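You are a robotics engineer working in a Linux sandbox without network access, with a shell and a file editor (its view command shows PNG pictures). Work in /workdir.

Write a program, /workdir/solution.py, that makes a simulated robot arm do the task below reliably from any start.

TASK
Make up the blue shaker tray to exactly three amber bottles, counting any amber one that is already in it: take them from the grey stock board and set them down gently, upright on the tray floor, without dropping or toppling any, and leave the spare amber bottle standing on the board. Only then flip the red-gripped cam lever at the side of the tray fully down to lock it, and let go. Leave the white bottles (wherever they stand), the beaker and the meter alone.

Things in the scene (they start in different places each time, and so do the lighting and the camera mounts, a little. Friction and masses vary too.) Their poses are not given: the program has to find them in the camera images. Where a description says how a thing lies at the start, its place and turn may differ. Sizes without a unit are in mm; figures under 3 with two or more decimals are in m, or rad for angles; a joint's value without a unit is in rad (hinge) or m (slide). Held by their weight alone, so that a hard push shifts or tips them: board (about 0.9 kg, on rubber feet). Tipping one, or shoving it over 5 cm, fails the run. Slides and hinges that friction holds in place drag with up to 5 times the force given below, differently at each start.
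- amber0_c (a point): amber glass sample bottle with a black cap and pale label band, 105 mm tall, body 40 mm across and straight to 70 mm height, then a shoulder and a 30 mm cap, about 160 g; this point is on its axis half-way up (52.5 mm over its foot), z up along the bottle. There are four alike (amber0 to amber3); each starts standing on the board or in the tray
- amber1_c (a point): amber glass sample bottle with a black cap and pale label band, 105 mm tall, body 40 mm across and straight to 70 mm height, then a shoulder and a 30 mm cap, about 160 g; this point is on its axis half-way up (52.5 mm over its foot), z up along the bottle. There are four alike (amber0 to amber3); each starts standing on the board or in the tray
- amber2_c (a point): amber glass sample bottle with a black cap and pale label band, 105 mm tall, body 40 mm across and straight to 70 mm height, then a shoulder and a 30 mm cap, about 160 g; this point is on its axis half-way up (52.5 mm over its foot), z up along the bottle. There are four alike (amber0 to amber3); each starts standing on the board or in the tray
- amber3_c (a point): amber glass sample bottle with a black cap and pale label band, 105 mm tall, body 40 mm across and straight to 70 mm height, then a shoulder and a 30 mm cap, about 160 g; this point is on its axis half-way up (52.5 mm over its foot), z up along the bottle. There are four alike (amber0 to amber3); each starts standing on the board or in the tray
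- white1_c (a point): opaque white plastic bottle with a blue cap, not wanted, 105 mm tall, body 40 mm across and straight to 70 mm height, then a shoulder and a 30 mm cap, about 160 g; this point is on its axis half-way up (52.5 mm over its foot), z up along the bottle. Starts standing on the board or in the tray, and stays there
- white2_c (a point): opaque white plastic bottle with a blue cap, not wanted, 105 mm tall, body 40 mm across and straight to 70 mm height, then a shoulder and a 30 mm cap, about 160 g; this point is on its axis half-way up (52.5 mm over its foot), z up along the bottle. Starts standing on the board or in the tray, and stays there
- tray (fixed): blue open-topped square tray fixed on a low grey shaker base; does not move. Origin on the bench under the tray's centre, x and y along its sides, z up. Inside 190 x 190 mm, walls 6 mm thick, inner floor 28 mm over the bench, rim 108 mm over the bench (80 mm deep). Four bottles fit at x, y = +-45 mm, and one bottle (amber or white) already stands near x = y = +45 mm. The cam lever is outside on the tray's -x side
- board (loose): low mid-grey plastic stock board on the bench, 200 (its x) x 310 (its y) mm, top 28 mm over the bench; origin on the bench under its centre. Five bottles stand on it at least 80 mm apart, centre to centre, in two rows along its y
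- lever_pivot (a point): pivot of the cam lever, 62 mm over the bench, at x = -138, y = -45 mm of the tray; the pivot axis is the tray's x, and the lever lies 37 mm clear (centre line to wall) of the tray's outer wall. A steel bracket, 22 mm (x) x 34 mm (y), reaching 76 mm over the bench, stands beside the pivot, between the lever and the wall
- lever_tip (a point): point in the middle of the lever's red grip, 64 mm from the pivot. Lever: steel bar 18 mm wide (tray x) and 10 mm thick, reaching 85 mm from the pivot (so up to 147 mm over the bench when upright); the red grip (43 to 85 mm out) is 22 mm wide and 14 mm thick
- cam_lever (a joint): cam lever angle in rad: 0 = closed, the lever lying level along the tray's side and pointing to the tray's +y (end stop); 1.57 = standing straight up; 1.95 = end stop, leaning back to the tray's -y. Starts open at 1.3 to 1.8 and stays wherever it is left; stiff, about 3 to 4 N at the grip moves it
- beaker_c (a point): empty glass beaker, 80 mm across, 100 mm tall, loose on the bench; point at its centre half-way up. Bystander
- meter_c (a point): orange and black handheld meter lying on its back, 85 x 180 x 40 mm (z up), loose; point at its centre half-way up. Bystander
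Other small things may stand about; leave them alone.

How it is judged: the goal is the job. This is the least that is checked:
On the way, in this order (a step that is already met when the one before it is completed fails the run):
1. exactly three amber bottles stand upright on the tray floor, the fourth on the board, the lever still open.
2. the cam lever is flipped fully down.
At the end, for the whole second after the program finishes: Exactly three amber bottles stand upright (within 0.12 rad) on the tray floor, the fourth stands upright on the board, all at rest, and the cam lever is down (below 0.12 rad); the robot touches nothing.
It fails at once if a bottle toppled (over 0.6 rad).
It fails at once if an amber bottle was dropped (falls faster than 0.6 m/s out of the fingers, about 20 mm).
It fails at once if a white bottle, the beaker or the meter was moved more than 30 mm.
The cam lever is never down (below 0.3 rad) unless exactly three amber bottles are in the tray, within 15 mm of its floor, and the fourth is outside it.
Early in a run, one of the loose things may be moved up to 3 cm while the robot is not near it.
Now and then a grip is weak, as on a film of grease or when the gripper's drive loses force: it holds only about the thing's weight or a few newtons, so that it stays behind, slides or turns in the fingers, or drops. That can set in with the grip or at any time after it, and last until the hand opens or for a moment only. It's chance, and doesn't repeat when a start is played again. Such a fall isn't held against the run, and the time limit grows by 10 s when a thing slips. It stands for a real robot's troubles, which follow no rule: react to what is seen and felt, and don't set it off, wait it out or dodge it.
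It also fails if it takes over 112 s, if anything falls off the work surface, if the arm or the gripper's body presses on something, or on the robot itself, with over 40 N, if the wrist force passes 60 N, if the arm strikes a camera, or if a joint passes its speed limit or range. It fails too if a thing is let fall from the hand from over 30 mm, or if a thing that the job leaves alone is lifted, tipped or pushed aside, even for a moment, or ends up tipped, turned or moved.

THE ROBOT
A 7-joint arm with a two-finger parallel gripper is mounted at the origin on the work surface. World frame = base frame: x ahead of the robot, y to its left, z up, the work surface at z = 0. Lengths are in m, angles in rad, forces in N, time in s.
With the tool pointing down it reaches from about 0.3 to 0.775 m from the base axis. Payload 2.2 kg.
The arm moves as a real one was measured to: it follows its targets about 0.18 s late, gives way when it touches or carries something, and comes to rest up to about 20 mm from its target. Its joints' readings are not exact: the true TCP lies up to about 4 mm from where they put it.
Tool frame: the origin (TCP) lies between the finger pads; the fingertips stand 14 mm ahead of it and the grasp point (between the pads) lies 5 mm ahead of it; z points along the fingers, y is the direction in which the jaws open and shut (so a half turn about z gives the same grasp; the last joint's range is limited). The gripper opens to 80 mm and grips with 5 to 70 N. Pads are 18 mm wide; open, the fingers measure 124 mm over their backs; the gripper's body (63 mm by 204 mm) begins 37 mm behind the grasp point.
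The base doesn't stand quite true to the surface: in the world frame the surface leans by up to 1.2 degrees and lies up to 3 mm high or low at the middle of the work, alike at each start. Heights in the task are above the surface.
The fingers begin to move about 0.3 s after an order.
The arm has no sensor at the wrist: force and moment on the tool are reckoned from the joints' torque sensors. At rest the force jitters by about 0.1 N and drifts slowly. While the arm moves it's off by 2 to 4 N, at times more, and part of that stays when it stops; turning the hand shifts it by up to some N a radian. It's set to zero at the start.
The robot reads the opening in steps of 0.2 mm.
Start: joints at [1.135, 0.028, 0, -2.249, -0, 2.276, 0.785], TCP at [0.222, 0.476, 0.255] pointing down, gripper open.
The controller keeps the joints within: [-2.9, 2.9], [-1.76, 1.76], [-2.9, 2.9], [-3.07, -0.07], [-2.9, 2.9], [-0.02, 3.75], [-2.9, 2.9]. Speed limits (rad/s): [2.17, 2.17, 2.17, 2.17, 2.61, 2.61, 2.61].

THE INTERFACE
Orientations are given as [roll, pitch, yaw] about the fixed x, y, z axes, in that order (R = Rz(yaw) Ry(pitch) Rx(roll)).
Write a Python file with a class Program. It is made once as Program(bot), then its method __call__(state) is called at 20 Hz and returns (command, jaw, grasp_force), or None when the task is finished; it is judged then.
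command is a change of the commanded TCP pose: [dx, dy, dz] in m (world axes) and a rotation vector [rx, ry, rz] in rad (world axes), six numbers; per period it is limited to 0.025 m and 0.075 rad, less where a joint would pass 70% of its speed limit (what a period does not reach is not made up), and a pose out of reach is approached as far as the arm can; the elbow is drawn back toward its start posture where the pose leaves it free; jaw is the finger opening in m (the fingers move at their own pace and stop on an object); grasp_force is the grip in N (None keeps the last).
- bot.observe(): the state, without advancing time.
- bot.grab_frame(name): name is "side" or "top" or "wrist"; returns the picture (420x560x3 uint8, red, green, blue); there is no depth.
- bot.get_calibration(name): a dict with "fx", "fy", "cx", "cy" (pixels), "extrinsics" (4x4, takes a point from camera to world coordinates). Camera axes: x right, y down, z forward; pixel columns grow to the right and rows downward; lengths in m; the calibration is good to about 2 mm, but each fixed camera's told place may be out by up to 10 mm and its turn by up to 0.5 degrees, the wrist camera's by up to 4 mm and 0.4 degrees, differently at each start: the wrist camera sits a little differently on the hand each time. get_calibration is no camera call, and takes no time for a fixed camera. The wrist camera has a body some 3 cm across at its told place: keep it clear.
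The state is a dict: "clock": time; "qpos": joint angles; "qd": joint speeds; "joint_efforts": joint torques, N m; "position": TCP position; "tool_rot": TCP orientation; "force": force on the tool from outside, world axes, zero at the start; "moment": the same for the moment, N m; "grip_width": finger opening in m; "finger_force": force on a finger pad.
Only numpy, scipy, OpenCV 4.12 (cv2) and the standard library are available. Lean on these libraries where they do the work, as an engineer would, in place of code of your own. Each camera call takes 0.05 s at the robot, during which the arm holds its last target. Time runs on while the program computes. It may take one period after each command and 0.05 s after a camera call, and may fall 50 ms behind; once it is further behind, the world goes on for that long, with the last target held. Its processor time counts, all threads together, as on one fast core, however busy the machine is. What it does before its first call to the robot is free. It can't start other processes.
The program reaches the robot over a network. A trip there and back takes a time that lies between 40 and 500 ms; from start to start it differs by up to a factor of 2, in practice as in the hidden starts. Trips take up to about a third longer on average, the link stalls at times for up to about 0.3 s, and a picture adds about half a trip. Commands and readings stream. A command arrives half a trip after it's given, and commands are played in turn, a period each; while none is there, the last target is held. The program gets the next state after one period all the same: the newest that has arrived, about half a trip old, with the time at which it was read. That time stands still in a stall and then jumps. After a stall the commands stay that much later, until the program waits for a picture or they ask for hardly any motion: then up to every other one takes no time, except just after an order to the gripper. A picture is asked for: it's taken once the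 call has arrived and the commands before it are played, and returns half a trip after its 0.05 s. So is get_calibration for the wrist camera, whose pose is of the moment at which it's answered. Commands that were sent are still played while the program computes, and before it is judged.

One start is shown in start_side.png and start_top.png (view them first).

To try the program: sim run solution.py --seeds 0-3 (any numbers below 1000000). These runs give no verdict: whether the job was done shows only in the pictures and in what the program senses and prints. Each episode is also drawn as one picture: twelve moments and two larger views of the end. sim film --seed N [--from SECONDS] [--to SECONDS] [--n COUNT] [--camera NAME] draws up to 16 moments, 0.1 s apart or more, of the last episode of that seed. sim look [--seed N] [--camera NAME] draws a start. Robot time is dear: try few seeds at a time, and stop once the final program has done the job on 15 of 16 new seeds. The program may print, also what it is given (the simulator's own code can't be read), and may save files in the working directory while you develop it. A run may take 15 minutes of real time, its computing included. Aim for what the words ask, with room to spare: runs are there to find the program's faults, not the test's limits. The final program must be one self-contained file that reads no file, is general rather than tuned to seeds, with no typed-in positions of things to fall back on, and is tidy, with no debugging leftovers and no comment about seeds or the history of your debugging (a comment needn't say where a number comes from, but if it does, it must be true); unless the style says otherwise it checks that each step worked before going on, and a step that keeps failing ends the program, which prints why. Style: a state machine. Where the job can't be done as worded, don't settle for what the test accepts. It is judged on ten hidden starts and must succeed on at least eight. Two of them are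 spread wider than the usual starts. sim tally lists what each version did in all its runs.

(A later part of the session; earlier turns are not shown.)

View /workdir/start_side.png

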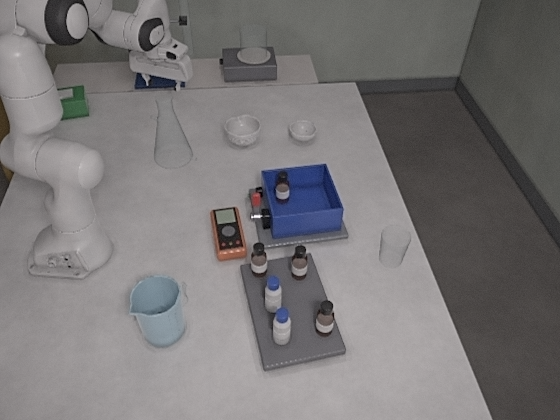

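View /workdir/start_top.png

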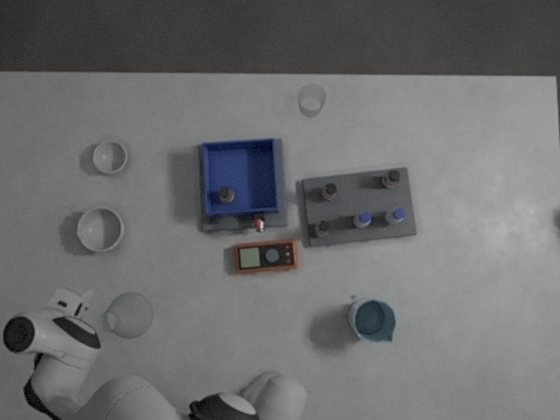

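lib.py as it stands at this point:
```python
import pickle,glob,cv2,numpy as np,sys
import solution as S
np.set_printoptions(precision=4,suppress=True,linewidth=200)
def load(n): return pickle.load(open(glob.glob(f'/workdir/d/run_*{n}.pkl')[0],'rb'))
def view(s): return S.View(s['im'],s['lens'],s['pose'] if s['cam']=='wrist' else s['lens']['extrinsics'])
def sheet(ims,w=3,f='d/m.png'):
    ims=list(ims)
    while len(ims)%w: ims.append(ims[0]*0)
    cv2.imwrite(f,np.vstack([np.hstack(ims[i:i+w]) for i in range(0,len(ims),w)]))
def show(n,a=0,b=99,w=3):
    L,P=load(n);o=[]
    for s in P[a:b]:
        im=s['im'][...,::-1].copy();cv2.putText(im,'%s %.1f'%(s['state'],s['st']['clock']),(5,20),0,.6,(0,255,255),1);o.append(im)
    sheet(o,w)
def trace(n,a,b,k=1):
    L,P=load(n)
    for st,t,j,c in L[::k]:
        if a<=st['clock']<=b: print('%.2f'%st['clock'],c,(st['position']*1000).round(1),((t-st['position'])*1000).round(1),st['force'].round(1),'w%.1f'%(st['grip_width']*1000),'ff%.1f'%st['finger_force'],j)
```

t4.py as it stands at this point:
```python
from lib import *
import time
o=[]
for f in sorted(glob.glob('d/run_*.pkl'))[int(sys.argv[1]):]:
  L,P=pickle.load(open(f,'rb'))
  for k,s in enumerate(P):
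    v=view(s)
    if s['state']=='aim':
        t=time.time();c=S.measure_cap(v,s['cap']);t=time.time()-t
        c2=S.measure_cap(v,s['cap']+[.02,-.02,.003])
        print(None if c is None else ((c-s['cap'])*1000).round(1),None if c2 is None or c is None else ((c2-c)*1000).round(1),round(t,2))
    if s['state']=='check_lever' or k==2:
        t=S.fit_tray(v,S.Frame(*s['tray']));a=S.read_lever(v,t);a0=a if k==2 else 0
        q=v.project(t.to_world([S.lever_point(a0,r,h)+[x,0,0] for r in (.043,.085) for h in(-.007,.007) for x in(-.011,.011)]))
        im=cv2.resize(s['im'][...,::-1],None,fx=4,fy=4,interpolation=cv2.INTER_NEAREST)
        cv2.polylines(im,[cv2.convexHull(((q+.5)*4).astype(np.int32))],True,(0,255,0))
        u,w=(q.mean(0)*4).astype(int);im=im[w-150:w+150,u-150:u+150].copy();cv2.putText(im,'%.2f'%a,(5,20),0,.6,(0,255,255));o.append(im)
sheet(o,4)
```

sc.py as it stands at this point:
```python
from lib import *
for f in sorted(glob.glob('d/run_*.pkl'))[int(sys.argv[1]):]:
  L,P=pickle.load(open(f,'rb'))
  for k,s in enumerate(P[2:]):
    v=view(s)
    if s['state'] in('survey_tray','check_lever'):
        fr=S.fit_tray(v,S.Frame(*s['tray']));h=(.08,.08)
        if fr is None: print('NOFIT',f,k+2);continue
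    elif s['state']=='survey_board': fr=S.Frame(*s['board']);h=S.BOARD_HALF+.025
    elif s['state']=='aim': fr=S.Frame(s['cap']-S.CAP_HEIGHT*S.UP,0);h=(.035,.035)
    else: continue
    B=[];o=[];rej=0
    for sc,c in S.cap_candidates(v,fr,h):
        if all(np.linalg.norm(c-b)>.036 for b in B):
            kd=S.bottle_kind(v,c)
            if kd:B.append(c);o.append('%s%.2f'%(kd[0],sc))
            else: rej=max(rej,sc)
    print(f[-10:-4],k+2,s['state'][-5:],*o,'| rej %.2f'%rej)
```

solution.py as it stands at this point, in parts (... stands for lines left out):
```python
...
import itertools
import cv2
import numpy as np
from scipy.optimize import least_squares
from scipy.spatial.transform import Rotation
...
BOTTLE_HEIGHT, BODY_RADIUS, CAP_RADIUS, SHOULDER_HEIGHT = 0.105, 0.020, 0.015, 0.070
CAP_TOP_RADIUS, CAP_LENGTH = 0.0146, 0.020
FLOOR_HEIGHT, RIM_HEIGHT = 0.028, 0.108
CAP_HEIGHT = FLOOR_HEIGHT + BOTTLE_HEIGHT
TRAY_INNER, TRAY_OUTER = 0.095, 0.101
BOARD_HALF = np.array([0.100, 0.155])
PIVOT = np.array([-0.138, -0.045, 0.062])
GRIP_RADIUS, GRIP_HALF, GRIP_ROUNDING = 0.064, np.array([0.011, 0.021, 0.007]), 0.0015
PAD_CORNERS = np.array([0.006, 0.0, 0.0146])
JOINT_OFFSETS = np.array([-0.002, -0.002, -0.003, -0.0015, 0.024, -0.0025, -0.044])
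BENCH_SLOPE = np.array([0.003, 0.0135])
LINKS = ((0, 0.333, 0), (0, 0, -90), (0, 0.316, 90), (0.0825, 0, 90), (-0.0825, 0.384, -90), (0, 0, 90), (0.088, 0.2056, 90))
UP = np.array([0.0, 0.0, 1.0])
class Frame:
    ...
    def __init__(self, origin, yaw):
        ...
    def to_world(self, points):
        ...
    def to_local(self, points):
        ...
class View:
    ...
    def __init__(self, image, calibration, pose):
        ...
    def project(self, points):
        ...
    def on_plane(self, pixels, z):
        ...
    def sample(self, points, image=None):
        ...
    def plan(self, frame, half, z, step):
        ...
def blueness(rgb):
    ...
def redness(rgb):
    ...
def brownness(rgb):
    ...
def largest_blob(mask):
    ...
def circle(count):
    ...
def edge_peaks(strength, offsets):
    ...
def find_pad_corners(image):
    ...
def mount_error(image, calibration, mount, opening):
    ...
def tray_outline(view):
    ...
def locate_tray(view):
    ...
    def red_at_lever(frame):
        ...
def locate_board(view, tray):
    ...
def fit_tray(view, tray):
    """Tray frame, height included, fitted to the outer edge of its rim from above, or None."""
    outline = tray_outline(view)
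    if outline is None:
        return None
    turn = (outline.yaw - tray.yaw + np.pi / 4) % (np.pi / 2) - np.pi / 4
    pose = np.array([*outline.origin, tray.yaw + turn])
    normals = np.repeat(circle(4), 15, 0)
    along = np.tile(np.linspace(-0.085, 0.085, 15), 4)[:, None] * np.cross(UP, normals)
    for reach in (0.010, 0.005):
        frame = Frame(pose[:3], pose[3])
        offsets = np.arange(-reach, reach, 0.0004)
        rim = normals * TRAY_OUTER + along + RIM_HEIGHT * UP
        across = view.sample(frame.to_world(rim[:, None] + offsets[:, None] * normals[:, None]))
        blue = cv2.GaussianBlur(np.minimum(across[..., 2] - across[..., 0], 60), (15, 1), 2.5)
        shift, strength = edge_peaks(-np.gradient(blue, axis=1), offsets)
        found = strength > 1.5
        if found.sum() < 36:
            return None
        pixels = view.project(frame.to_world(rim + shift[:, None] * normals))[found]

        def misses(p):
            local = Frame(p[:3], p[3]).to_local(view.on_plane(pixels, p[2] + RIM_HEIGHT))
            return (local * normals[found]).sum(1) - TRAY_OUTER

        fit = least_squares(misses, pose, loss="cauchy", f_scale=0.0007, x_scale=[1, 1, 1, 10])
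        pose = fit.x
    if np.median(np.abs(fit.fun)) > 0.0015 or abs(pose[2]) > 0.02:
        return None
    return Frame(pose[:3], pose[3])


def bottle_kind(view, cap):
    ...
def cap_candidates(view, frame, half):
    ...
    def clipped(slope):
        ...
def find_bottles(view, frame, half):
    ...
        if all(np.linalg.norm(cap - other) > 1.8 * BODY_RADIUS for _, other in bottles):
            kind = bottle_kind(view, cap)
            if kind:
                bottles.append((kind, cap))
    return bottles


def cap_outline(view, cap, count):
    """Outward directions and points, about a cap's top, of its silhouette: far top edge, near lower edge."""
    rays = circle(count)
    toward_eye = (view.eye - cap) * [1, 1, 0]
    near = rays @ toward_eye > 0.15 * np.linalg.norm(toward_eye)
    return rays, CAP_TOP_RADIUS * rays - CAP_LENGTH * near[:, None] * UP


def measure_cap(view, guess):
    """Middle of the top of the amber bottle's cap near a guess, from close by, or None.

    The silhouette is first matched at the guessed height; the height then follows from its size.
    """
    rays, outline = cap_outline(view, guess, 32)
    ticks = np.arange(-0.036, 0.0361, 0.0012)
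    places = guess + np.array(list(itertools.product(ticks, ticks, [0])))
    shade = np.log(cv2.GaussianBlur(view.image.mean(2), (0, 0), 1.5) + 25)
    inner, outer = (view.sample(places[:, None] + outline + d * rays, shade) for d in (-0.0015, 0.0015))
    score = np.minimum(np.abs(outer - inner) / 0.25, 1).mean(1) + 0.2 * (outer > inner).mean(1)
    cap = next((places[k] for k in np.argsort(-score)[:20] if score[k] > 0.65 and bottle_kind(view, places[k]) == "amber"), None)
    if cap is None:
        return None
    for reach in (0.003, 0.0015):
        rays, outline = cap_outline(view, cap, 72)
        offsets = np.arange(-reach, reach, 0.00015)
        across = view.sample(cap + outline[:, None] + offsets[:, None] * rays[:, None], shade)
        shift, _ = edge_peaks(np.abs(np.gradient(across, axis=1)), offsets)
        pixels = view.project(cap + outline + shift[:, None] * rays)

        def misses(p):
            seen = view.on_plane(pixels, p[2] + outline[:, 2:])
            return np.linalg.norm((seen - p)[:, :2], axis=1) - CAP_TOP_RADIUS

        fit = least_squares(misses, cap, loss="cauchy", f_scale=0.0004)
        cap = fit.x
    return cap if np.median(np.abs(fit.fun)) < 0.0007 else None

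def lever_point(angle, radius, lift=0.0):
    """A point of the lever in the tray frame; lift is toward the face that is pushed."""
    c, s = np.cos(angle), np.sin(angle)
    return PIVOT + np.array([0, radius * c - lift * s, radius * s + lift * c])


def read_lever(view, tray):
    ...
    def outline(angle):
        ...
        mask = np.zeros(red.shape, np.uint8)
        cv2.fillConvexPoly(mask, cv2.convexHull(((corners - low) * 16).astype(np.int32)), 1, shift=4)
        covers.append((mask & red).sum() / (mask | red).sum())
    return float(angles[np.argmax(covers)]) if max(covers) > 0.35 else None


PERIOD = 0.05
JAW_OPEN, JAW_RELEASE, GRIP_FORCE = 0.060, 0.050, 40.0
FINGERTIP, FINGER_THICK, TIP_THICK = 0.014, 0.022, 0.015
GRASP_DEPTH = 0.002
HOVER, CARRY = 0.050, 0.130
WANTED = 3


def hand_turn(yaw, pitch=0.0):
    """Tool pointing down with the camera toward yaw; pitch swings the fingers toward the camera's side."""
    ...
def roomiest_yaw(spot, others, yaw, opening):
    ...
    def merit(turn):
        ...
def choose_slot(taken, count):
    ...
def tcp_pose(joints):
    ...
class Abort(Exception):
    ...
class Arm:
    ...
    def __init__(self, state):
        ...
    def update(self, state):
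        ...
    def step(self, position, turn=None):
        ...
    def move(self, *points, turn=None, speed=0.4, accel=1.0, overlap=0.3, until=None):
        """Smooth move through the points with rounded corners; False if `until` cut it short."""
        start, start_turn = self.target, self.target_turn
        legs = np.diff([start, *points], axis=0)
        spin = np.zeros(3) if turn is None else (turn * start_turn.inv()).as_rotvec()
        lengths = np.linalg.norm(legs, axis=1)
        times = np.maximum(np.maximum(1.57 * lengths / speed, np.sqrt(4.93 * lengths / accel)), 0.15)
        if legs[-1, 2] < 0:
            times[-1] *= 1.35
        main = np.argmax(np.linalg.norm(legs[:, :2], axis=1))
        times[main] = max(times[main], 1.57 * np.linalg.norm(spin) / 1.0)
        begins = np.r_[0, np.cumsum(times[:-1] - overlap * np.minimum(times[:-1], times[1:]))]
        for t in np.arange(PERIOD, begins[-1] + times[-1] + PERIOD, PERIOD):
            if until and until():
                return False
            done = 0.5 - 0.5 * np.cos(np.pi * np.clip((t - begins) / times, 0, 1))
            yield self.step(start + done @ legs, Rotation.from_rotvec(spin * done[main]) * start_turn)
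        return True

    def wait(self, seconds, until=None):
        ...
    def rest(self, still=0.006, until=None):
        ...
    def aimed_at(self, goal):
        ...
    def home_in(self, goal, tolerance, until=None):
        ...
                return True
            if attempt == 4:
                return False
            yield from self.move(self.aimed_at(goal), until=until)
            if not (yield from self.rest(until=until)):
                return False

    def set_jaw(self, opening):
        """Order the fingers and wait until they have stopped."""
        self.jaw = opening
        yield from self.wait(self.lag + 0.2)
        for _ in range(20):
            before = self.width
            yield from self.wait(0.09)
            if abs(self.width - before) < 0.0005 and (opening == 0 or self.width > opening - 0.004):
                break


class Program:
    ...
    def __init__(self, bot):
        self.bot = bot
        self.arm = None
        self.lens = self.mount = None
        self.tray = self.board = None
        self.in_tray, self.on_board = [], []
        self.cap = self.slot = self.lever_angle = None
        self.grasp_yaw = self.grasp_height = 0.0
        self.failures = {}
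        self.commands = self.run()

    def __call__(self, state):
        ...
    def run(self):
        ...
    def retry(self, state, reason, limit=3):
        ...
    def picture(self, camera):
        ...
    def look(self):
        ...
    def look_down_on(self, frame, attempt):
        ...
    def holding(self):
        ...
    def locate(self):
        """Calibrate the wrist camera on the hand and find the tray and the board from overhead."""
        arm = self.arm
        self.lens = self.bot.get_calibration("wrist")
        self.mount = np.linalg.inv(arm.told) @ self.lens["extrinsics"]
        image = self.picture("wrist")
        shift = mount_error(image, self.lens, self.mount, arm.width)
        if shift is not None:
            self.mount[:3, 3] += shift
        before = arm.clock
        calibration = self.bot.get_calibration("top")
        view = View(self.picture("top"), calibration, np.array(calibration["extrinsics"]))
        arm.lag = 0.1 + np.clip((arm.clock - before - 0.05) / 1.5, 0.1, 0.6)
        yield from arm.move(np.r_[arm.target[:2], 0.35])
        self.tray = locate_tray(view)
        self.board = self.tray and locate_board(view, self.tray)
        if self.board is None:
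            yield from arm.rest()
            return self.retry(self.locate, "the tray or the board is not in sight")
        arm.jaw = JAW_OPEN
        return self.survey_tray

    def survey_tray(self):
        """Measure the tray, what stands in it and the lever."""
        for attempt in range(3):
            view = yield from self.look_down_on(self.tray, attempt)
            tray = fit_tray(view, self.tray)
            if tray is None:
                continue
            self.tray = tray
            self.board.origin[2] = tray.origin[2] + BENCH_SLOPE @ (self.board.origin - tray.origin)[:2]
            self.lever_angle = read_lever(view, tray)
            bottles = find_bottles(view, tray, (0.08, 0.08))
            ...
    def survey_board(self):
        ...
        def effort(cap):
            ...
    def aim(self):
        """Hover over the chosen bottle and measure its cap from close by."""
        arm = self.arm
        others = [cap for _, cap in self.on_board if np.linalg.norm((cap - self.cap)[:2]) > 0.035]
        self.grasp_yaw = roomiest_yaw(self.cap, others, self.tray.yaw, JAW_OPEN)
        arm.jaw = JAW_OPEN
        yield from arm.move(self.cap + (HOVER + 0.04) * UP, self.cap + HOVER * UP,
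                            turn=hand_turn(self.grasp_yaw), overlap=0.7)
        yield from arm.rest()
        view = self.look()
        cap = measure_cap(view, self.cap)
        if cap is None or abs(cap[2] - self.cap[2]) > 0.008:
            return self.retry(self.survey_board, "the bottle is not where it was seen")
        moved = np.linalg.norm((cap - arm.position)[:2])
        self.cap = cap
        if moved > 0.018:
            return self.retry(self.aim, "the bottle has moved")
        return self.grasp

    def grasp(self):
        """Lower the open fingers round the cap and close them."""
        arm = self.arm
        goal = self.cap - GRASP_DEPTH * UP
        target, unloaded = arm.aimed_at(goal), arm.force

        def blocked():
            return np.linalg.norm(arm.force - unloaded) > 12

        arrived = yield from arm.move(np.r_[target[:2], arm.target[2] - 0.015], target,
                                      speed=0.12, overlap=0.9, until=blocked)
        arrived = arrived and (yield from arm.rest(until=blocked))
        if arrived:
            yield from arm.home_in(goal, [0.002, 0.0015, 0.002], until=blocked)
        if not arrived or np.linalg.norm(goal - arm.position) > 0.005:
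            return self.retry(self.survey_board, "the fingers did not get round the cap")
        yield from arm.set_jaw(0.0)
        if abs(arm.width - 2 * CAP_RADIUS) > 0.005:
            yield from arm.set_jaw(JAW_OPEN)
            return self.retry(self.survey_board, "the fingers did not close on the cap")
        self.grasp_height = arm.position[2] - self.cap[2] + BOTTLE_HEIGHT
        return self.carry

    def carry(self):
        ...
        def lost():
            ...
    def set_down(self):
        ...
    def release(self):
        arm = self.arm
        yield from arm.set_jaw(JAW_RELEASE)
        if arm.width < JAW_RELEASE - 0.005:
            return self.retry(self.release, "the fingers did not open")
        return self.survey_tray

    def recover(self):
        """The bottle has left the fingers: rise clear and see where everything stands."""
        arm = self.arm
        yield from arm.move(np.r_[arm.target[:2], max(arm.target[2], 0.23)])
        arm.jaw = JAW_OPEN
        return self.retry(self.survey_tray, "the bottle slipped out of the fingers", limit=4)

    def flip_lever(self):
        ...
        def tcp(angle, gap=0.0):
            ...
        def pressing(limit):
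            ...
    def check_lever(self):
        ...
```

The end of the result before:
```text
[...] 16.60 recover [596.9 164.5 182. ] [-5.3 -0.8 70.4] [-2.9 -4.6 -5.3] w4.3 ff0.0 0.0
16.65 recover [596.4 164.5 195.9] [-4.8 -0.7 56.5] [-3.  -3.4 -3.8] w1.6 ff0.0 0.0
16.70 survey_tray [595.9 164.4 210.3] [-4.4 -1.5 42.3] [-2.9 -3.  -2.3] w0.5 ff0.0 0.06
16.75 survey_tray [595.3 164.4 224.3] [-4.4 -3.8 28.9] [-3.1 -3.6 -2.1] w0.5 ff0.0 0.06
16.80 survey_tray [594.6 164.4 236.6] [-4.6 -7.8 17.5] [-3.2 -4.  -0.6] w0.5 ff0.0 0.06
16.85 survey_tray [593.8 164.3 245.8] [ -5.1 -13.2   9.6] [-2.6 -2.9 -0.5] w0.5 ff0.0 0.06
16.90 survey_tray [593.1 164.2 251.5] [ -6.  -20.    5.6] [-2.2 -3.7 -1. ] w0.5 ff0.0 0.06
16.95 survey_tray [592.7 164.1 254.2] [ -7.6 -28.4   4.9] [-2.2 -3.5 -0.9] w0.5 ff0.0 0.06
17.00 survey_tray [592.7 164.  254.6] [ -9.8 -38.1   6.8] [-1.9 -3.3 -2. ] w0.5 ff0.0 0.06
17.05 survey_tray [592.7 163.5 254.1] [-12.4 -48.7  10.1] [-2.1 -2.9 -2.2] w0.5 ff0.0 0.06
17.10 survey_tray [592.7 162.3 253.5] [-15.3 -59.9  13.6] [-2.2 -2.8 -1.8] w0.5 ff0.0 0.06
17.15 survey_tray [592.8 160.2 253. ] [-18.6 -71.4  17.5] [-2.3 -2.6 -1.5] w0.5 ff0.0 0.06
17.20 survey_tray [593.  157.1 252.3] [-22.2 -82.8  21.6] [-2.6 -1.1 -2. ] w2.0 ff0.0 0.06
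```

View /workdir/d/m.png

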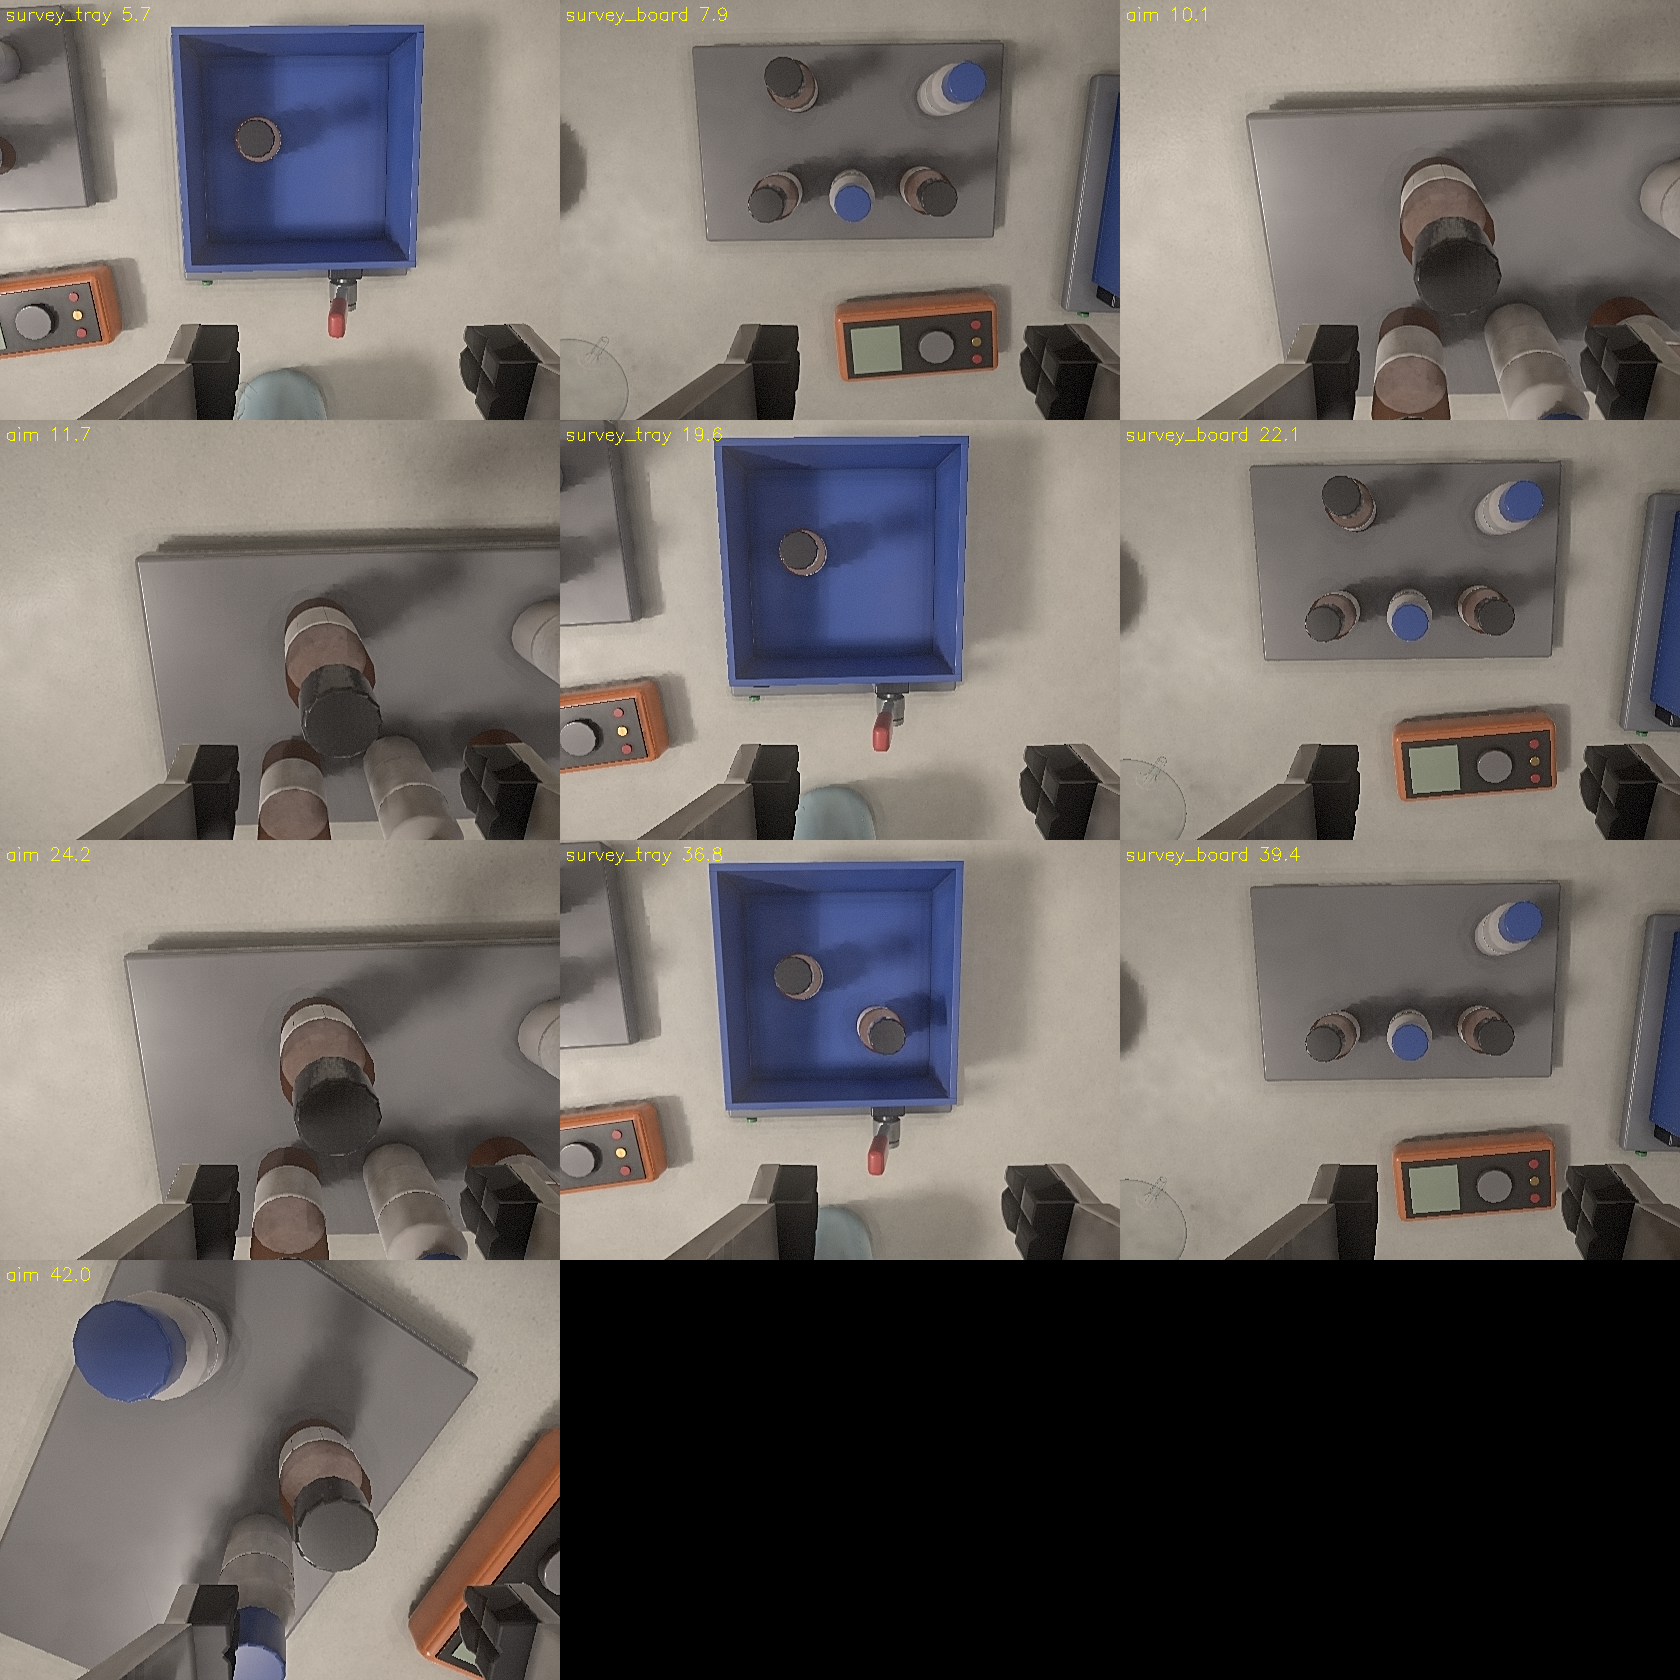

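```bash
cd /workdir; python3 - <<'E'
s=open('solution.py').read()
def rep(a,b):
    global s
    assert s.count(a)==1,(a,s.count(a)); s=s.replace(a,b)
rep("np.minimum(across[..., 2] - across[..., 0], 60)","across[..., 2] - across[..., 0]")
open('solB.py','w').write(s)
E
cat > t5.py <<'E'
from lib import *
import solB
o=[];dz=[]
for f in sorted(glob.glob('d/run_*.pkl'))[4:]:
  L,P=pickle.load(open(f,'rb'))
  for k,s in enumerate(P):
    v=view(s)
    if s['state']=='survey_tray':
        a=S.fit_tray(v,S.Frame(*s['tray']));b=solB.fit_tray(v,S.Frame(*s['tray']))
        dz.append([a.origin[2]-S.BENCH_SLOPE@a.origin[:2],b.origin[2]-S.BENCH_SLOPE@b.origin[:2] if b else np.nan])
    if s['state']=='aim' and '766110' in f:
        c=S.measure_cap(v,s['cap']);print(s['cap'],c,s['pose'][:3,3],s['st']['position'])
        im=cv2.resize((255*(s['im'][...,::-1]/255)**.6).astype('uint8'),None,fx=3,fy=3)
        for cc,col in((s['cap'],(0,0,255)),(c,(0,255,0))):
            cv2.polylines(im,[((v.project(cc+S.cap_outline(v,cc,72)[1])+.5)*3).astype(np.int32)],True,col)
        u,w=(v.project(c)*3).astype(int);o.append(im[w-250:w+200,u-200:u+200])
dz=np.array(dz)*1000;print(np.nanmean(dz,0),np.nanstd(dz,0),np.isnan(dz).sum())
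sheet(o,4)
E
python3 t5.py; python3 -c "
from lib import *
trace('766110',9,15,3);trace('828597',24.5,30.5,3)"
```

View /workdir/d/m.png

```text
[0.5962 0.1629 0.1371] [0.6111 0.1693 0.141 ] [0.6595 0.1859 0.2588] [0.5925 0.1643 0.1817]
[0.6111 0.1693 0.141 ] [0.5959 0.1644 0.1373] [0.673  0.1917 0.2647] [0.6061 0.1689 0.1879]
[0.5962 0.1629 0.1371] [0.5906 0.162  0.145 ] [0.6595 0.1859 0.2585] [0.5926 0.1639 0.1815]
[0.5181 0.0346 0.1369] [0.5168 0.0343 0.1348] [ 0.5732 -0.0085  0.2603] [0.517  0.037  0.1842]
[1.6969 0.8031] [0.6344 0.3342] 0
9.13 aim [571.8 150.9 231.3] [ 24.4  12.  -44.2] [-3.4 -3.7  0.1] w59.9 ff0.0 0.06
9.28 aim [583.9 160.2 197.9] [ 12.3   2.7 -10.8] [-2.6 -2.9 -1.2] w59.9 ff0.0 0.06
9.43 aim [588.2 162.7 180.9] [8.  0.2 6.2] [-2.8 -2.1 -2. ] w59.9 ff0.0 0.06
9.58 aim [589.9 162.6 180.1] [6.3 0.2 7. ] [-3.6 -3.  -1.3] w59.9 ff0.0 0.06
9.73 aim [591.6 163.1 181.9] [ 4.6 -0.2  5.2] [-3.9 -3.2 -1.5] w59.9 ff0.0 0.06
10.17 aim [591.9 163.  182.1] [5.8 0.5 9.6] [-4.1 -3.1 -1.5] w59.9 ff0.0 0.06
10.32 aim [592. 163. 182.] [12.2  3.3 25.4] [-4.  -3.  -1.5] w59.9 ff0.0 0.06
10.47 aim [592.8 163.2 182.9] [17.4  5.7 29.7] [-4.5 -2.8 -2.6] w59.9 ff0.0 0.06
10.62 aim [598.5 165.2 190.3] [12.6  4.1 10.2] [-4.4 -2.7 -3.2] w59.9 ff0.0 0.06
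10.77 aim [605.4 168.1 202.3] [  5.7   1.2 -10.8] [-3.2 -3.  -1.3] w59.9 ff0.0 0.06
10.92 aim [607.8 169.3 205.9] [  3.3  -0.  -14.9] [-3.2 -2.6 -0.8] w59.9 ff0.0 0.06
11.07 aim [606.4 168.8 198.4] [ 4.7  0.6 -7.4] [-2.6 -3.1 -0.5] w59.9 ff0.0 0.06
11.22 aim [605.5 168.  190.3] [5.7 1.3 0.7] [-3.7 -3.1  0.1] w59.9 ff0.0 0.06
11.37 aim [605.4 167.8 188.3] [5.7 1.6 2.8] [-3.6 -3.   1. ] w59.9 ff0.0 0.06
11.80 grasp [605.5 167.8 188.3] [ 0.9 -0.2 -7.7] [-3.8 -3.2  0.9] w59.9 ff0.0 0.06
11.95 grasp [605.5 167.8 188.3] [ -3.9  -1.9 -25.5] [-3.7 -3.3  0.7] w59.9 ff0.0 0.06
12.10 grasp [605.8 167.6 187.1] [ -4.3  -1.7 -37.5] [-3.8 -3.4  1.6] w59.9 ff0.0 0.06
12.25 grasp [603.7 166.5 175.6] [ -2.2  -0.6 -35.5] [-1.7 -2.2  0.5] w59.9 ff0.0 0.06
12.40 grasp [601.2 165.4 158.4] [  0.4   0.5 -20.3] [-2.8 -2.4  0.4] w59.9 ff0.0 0.06
12.55 grasp [600.6 165.2 144.6] [ 1.   0.7 -6.5] [-2.4 -4.2  0.2] w59.9 ff0.0 0.06
12.70 grasp [600.6 165.2 137. ] [1.  0.7 1.1] [-2.2 -3.6  0.9] w59.9 ff0.0 0.06
12.85 grasp [600.6 165.3 136. ] [0.4 0.4 2. ] [-2.8 -3.9  0.9] w59.9 ff0.0 0.06
13.00 grasp [600.6 165.4 136.1] [-3.7 -0.5  1.3] [-2.9 -4.2  1. ] w59.9 ff0.0 0.06
13.15 grasp [600.7 165.4 136.1] [-3.7 -0.5  1.3] [-2.8 -4.2  1. ] w59.9 ff0.0 0.06
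13.30 grasp [600.3 165.4 135.6] [-3.4 -0.5  1.8] [-2.8 -4.5  0.8] w59.9 ff0.0 0.06
13.45 grasp [599.5 165.3 134.5] [-2.5 -0.4  2.9] [-3.  -4.1  0.4] w59.9 ff0.0 0.06
13.60 grasp [599.2 165.2 134.2] [-4.8 -0.9  4.1] [-3.  -4.2  0.4] w59.9 ff0.0 0.06
13.75 grasp [599.3 165.1 134.2] [-5.7 -1.   4.4] [-2.9 -4.3  0.2] w59.9 ff0.0 0.06
13.90 grasp [599.1 165.  134. ] [-5.5 -1.   4.6] [-2.8 -4.1  0. ] w59.9 ff0.0 0.06
14.05 grasp [598.3 164.8 132.9] [-4.7 -0.8  5.7] [-2.6 -4.2 -0.2] w59.9 ff0.0 0.06
14.20 grasp [597.9 164.7 132.4] [-4.8 -0.7  6.9] [-2.5 -4.1 -0.3] w59.9 ff0.0 0.06
14.35 grasp [597.9 164.6 132.4] [-6.3 -0.9  9.1] [-2.4 -4.  -0.4] w59.9 ff0.0 0.06
14.50 grasp [597.9 164.6 132.6] [-6.3 -0.9  8.9] [-2.3 -4.2 -0.5] w59.9 ff0.0 0.06
14.65 grasp [597.3 164.6 133.8] [-5.6 -0.9  7.7] [-2.2 -4.5 -1.2] w59.9 ff0.0 0.06
14.80 grasp [596.7 164.6 135.4] [-5.  -0.8  6.1] [-2.7 -4.1 -1.6] w59.9 ff0.0 0.06
14.95 grasp [596.3 164.5 135.8] [-4.7 -0.8  5.7] [-2.5 -4.1 -1.5] w59.9 ff0.0 0.0
24.54 carry [ 503.8 -208.6  129.3] [ 1.6 -4.4  9.9] [-2.6  1.5  1.4] w29.3 ff40.0 0.0
24.69 carry [ 503.8 -208.6  129.3] [ 1.6 -4.4 39.2] [-2.7  1.4  1.5] w29.3 ff40.0 0.0
24.84 carry [ 503.8 -208.6  129.4] [ 1.6 -4.4 77.6] [-2.7  1.3 -0.8] w29.3 ff40.0 0.0
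24.99 carry [ 505.5 -208.9  137. ] [ -0.1  -4.  105.4] [-2.3  0.9 -5. ] w29.3 ff40.0 0.0
25.14 carry [ 508.  -209.1  165.4] [-2.1 -1.1 98. ] [-1.8 -1.  -3.9] w29.3 ff40.0 0.0
25.29 carry [ 509.8 -209.   208. ] [-0.5 15.1 58.1] [-2.  -1.8 -2.1] w29.3 ff40.0 0.0
25.44 carry [ 508.9 -207.8  245.1] [ 6.5 43.5 21.1] [-1.1 -1.3 -0.8] w29.3 ff40.0 0.0
25.59 carry [ 508.5 -201.6  261.9] [15.2 77.8  4.3] [-2.9 -2.2  0.9] w29.3 ff29.8 0.0
25.74 carry [ 513.9 -183.9  262.6] [ 19.6 108.    3.6] [-2.5 -1.7  2.5] w29.3 ff29.5 0.0
25.89 carry [ 523.2 -149.4  260.6] [ 20.8 124.6   5.6] [-1.4 -1.9  0.2] w29.3 ff29.5 0.0
26.04 carry [ 533.6 -102.4  259.8] [ 20.7 127.6   6.4] [-2.6 -2.7 -0.1] w29.3 ff29.5 0.0
26.19 carry [541.  -49.9 259.9] [ 22.4 119.8   6.3] [-3.3 -0.  -0.7] w29.3 ff29.5 0.0
26.34 carry [544.7   2.4 260.7] [ 26.  103.    5.5] [-2.4 -0.5 -0.8] w29.3 ff29.5 0.0
26.49 carry [550.3  50.2 262.3] [25.2 78.5  3.7] [-2.9  1.3 -0.8] w29.3 ff29.5 0.0
26.64 carry [557.   90.2 262.7] [20.3 47.5 -4.6] [-2.1  0.4 -0.9] w29.3 ff29.5 0.0
26.79 carry [563.5 119.7 261.8] [ 13.9  18.1 -21.8] [-1.6  0.6 -0.5] w29.3 ff29.5 0.0
26.94 carry [568.  136.5 258.5] [  9.4   1.3 -42.3] [-1.1  0.5 -0.1] w29.3 ff29.5 0.0
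27.09 carry [568.1 140.3 248.1] [  9.2  -2.5 -55.8] [-2.4  1.5  0.6] w29.3 ff29.5 0.0
27.24 carry [571.5 138.6 230.7] [  5.8  -0.9 -56.5] [-0.5  0.8  1.9] w29.3 ff29.5 0.0
27.39 carry [574.5 137.5 206.1] [  2.9   0.2 -39.8] [-1.1  1.4  1.1] w29.3 ff29.5 0.0
27.54 carry [575.  137.6 181.3] [  2.4   0.1 -15.2] [-1.1  0.6 -1.3] w29.3 ff29.5 0.0
27.69 carry [575.  138.2 164.9] [ 2.3 -0.5  1.3] [-1.1 -1.1 -1.4] w29.3 ff29.5 0.0
27.84 carry [575.1 138.4 160. ] [ 2.3 -0.7  6.2] [-1.6 -0.5 -0.7] w29.3 ff29.5 0.0
27.99 set_down [575.3 138.6 159.9] [ 3.9 -1.6  3.2] [-1.7 -0.3 -0.3] w29.3 ff29.5 0.0
28.14 set_down [575.4 138.5 159.8] [ 4.2 -1.5  0.4] [-1.7 -0.1  0.2] w29.3 ff29.5 0.0
28.29 set_down [575.7 137.8 159.7] [ 3.8 -0.8 -2.6] [-2.   0.3  0.2] w29.3 ff29.5 0.0
28.44 set_down [576.2 136.9 159.5] [ 3.3  0.1 -5.3] [-2.6  0.9  0.3] w29.3 ff29.5 0.0
28.59 set_down [576.6 136.7 157.7] [ 2.9  0.4 -6.5] [-3.1  1.6  0.8] w29.3 ff29.5 0.0
28.74 set_down [576.8 136.7 154.5] [ 2.7  0.3 -6.3] [-2.5  1.3  0.8] w29.3 ff29.5 0.0
28.89 set_down [576.9 136.6 151. ] [ 2.6  0.4 -5.9] [-2.6  0.9  1.2] w29.3 ff29.5 0.0
29.04 set_down [577.1 136.5 147.9] [ 2.4  0.5 -5.7] [-2.7  0.2  1.5] w29.3 ff29.5 0.0
29.19 set_down [577.3 136.4 145. ] [ 2.2  0.6 -5.8] [-3.5  0.4  1.5] w29.3 ff29.5 0.0
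29.34 set_down [577.4 136.3 142.1] [ 2.1  0.7 -5.9] [-3.7  0.4  2.3] w29.3 ff29.5 0.0
29.48 set_down [577.6 136.3 139.3] [ 2.   0.7 -6.1] [-3.7  0.2  2.5] w29.3 ff29.5 0.0
29.64 set_down [577.7 136.2 136.1] [ 1.9  0.8 -5.9] [-3.6 -0.1  2.5] w29.3 ff29.5 0.0
29.79 set_down [578.1 136.  133.9] [ 1.4  1.  -6.7] [-3.4  0.2  3.5] w29.3 ff29.5 0.0
29.94 set_down [578.6 135.9 133.8] [ 0.9  1.1 -9.7] [-4.   0.1  4.9] w29.3 ff29.5 0.0
30.09 set_down [579.1 135.8 133.6] [  0.4   1.2 -12.4] [-4.5  0.2  5.8] w29.3 ff29.5 0.0
30.24 set_down [579.5 135.7 132.2] [  0.1   1.3 -14. ] [-4.7  0.   5.9] w29.3 ff29.5 0.0
```

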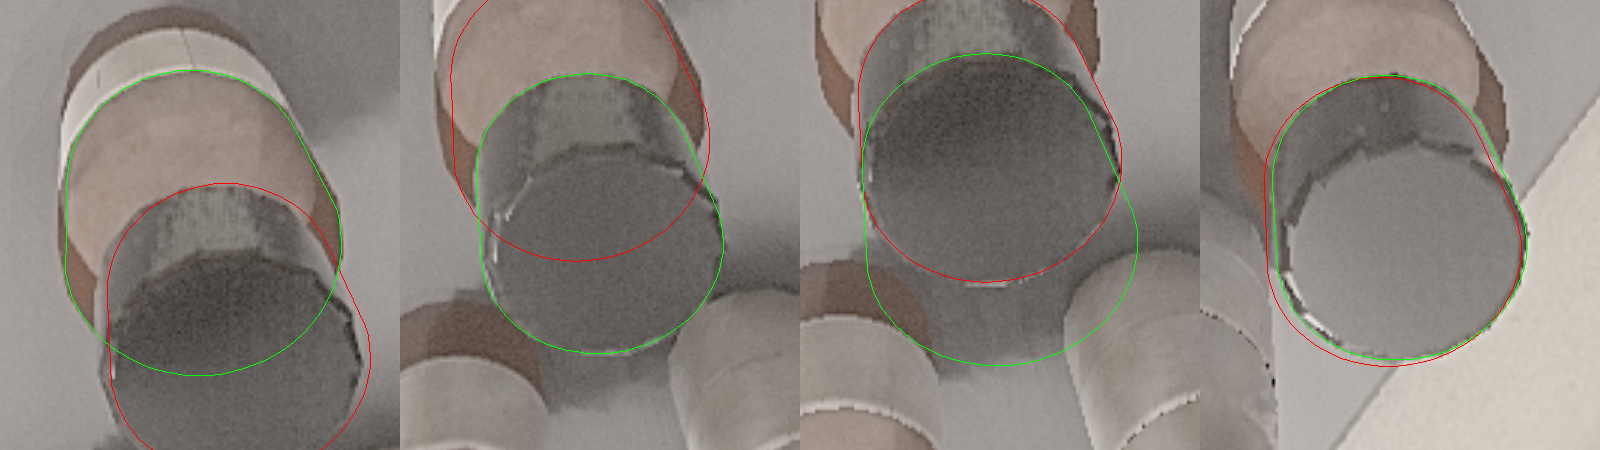

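```bash
cd /workdir; cp solB.py solution.py; python3 - <<'E'
s=open('solution.py').read()
def rep(a,b):
    global s
    assert s.count(a)==1,(a,s.count(a)); s=s.replace(a,b)
def between(a,b,new):
    global s
    i=s.index(a);j=s.index(b,i);s=s[:i]+new+s[j:]
between("def cap_outline","def lever_point",'''def measure_cap(view, guess):
    """Middle of the top of the amber bottle's cap near a guess and at its height, from close by, or None."""
    rays = circle(48)
    toward_eye = (view.eye - guess) * [1, 1, 0]
    facing = rays @ toward_eye / np.linalg.norm(toward_eye)
    # The silhouette: the top's far edge, and the lower edge where it hides the brown shoulder.
    outline = CAP_TOP_RADIUS * rays - CAP_LENGTH * (facing[:, None] > 0.15) * UP
    smooth = cv2.GaussianBlur(view.image, (0, 0), 1.5)
    shade, brown = np.log(smooth.mean(2) + 25), brownness(smooth)
    ticks = np.arange(-0.030, 0.0301, 0.0012)
    places = guess + np.array(list(itertools.product(ticks, ticks, [0])))
    inner, outer = (view.sample(places[:, None] + outline + d * rays, np.dstack([shade, brown]))
                    for d in (-0.0015, 0.0015))
    contrast, tint = np.moveaxis(outer - inner, -1, 0)
    score = (np.minimum(np.abs(contrast) / 0.25, 1).mean(1) + np.clip(tint[:, facing > 0.5] / 0.1, -1, 1).mean(1)
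             - np.mean(inner[..., 1] > 0.15, axis=1))
    DBG.append(round(float(score.max()),2));DBG.append(round(float(score[np.linalg.norm(places-places[score.argmax()],axis=1)>.006].max()),2))
    if score.max() < 0.9:
        return None
    cap = places[score.argmax()]
    offsets = np.arange(-0.002, 0.002, 0.00015)
    across = view.sample(cap + outline[:, None] + offsets[:, None] * rays[:, None], shade)
    shifts, _ = edge_peaks(np.abs(np.gradient(across, axis=1)), offsets)
    fit = least_squares(lambda p: rays[:, :2] @ p[:2] + p[2] - shifts, np.zeros(3), loss="cauchy", f_scale=0.0004)
    return cap + [*fit.x[:2], 0]
DBG=[]

''')
between("    def set_jaw(","class Program",'''    def open_jaw(self, opening):
        """Open the fingers; False if they did not get there."""
        self.jaw = opening
        return not (yield from self.wait(self.lag + 1.5, lambda: self.width > opening - 0.003))

    def close_jaw(self):
        """Close the fingers until they press on something or meet."""
        self.jaw = 0.0
        yield from self.wait(self.lag + 1.5, lambda: self.pad_force > 0.8 * GRIP_FORCE or self.width < 0.005)
        yield from self.wait(0.09)


''')
rep("0.060, 0.050, 40.0","0.060, 0.050, 60.0")
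rep("GRASP_DEPTH = 0.002","GRASP_DEPTH = 0.0035")
between("        arm.jaw = JAW_OPEN\n        yield from arm.move(self.cap + (HOVER","    def grasp(",'''        arm.jaw = JAW_OPEN
        yield from arm.move(self.cap + (HOVER + 0.04) * UP, self.cap + HOVER * UP,
                            turn=hand_turn(self.grasp_yaw), overlap=0.7)
        yield from arm.rest()
        cap = measure_cap(self.look(), self.cap)
        if cap is not None and np.linalg.norm(cap - self.cap) < 0.006:
            self.cap = cap
        elif self.doubted is None or np.linalg.norm(self.doubted - self.cap) > 0.004:
            # A second survey that finds it in the same place overrules the close look.
            self.doubted = self.cap
            return self.retry(self.survey_board, "the bottle is not where it was seen")
        return self.grasp

''')
rep("self.cap = self.slot = self.lever_angle = None","self.cap = self.doubted = self.slot = self.lever_angle = None")
rep("[0.002, 0.0015, 0.002]","[0.0025, 0.0018, 0.0022]")
between("        yield from arm.set_jaw(0.0)","    def recover(",'''        yield from arm.close_jaw()
        if abs(arm.width - 2 * CAP_RADIUS) > 0.005:
            yield from arm.open_jaw(JAW_OPEN)
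            return self.retry(self.survey_board, "the fingers did not close on the cap")
        self.grasp_height = arm.position[2] - self.cap[2] + BOTTLE_HEIGHT
        return self.carry

    def carry(self):
        """Lift the bottle over the other caps and bring it over its place in the tray."""
        arm = self.arm
        spot = self.tray.to_world([*self.slot, FLOOR_HEIGHT + self.grasp_height])
        yaw = roomiest_yaw(spot, [cap for _, cap in self.in_tray], self.tray.yaw, JAW_RELEASE)
        start = arm.target
        height = max(start[2], spot[2]) + CARRY

        def failing():
            """Lost, or going weak while it is still over the place it came from."""
            return not self.holding() or (self.weak() and np.linalg.norm((arm.target - start)[:2]) < 0.03)

        arrived = yield from arm.move(np.r_[start[:2], height], np.r_[spot[:2], height], spot + 0.03 * UP,
                                      turn=hand_turn(yaw), speed=0.35, accel=(0.45, 1.0, 1.0), overlap=0.2,
                                      until=failing)
        if arrived:
            yield from arm.rest(still=0.012, until=failing)
        if not self.holding():
            return self.recover
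        return self.set_down if arrived else self.put_back

    def put_back(self):
        """The grip has gone weak: stand the bottle where it was, to grip it anew."""
        arm = self.arm
        spot = self.cap + (self.grasp_height - BOTTLE_HEIGHT) * UP
        if arm.target[2] > spot[2] + 0.035:
            yield from arm.move(np.r_[spot[:2], arm.target[2]], spot + 0.025 * UP, speed=0.25, overlap=0.5,
                                until=lambda: not self.holding())
        if not (yield from self.stand_bottle(np.r_[spot[:2], arm.target[2]], spot[2])):
            return self.recover
        yield from arm.open_jaw(JAW_OPEN)
        return self.retry(self.survey_board, "the grip was weak", limit=5)

    def set_down(self):
        """Stand the bottle on the tray floor and let go."""
        arm = self.arm
        spot = self.tray.to_world([*self.slot, FLOOR_HEIGHT + self.grasp_height])
        if not (yield from self.stand_bottle(arm.aimed_at(spot), spot[2])):
            return self.recover
        if not (yield from arm.open_jaw(JAW_RELEASE)):
            raise Abort("the fingers do not open")
        return self.survey_tray

''')
rep('''    # States
''','''    def weak(self):
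        return self.arm.pad_force < 0.35 * GRIP_FORCE

    def stand_bottle(self, over, height):
        """Lower the bottle slowly until it stands, which is due with the hand at `height`; False if it is lost."""
        arm = self.arm

        def lost():
            return not self.holding()

        for depth in (0.008, 0.014):
            if not (yield from arm.move(np.r_[over[:2], height - depth], speed=0.05, until=lost)):
                return False
            if not (yield from arm.rest(until=lost)):
                return False
            held_up = arm.position[2] - arm.target[2] > 0.003
            slid_in_fingers = arm.position[2] < height - 0.006
            if held_up or slid_in_fingers:
                print("touch", round((arm.position[2] - height) * 1000, 1), arm.force.round(1), arm.pad_force)
                yield from arm.move(np.r_[arm.target[:2], arm.position[2] + 0.002])
                return True
        raise Abort("the bottle does not come to stand")

    # States
''')
rep("np.sqrt(4.93 * lengths / accel)","np.sqrt(4.93 * lengths / np.asarray(accel))")
open('solution.py','w').write(s)
E
cat > t4.py <<'E'
from lib import *
for f in sorted(glob.glob('d/run_*.pkl'))[int(sys.argv[1]):]:
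  L,P=pickle.load(open(f,'rb'))
  for k,s in enumerate(P):
    v=view(s)
    if s['state']=='aim':
        S.DBG.clear();g=s['cap']-[0,0,.001];c=S.measure_cap(v,g)
        print(f[-10:-4],None if c is None else ((c-g)*1000).round(1)[:2],S.DBG)
E
python3 t4.py 4
```

```text
257277 [ 1.3 -0.2] [1.98, 1.12]
257277 [ 1.3 -0. ] [1.95, 1.36]
257277 [ 0.1 -0.7] [1.94, 1.22]
257277 [ 0.1 -0.6] [1.93, 1.23]
257277 [-1.  -0.4] [1.96, 1.29]
536087 [-1.1 -0. ] [1.85, 1.01]
536087 [-0.6  0.9] [1.89, 0.93]
536087 [ 0.3 -0.5] [1.93, 0.86]
681097 [0.6 0.6] [1.8, 1.04]
962243 [-2.1  2.5] [1.86, 0.93]
962243 [-1.4  2.2] [1.97, 0.74]
586751 [-0.2 -1.1] [1.8, 0.85]
595394 [ 1.3 -0.2] [1.98, 1.12]
595394 [ 1.3 -0.1] [1.94, 1.21]
595394 [ 0.8 -1.8] [1.94, 1.06]
721315 [0.3 0. ] [1.93, 0.85]
721315 [-0.2  0.1] [1.95, 0.9]
928946 [0.8 0.6] [1.81, 1.05]
764561 [ 1.2 -0.4] [1.89, 1.14]
764561 [ 0.3 -0.4] [1.88, 1.09]
764561 [0.3 1.6] [1.98, 1.07]
830445 [-2.1  2.5] [1.87, 0.94]
830445 [-0.6  1.1] [1.97, 0.77]
766110 [-0.8  0.9] [1.55, 0.98]
766110 [-13.7  -4.4] [1.56, 1.05]
766110 [-0.9  0.2] [1.56, 0.94]
766110 [-0.8 -0.6] [1.72, 1.04]
627612 [-1.5 -1.9] [1.95, 1.02]
627612 [-1.3  0.5] [1.95, 0.91]
828597 [0.1 3.7] [1.75, 0.75]
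828597 [-0.6  1.3] [1.76, 0.85]
411646 [ 0.2 -0.3] [1.96, 0.86]
411646 [-0.8 -0.8] [1.97, 0.98]
347613 [0.3 0.8] [1.94, 1.07]
347613 [0.2 1.9] [1.88, 0.94]
480327 [ 0.9 -0.9] [1.91, 1.08]
480327 [-0.6 -2.1] [1.91, 1.03]
```

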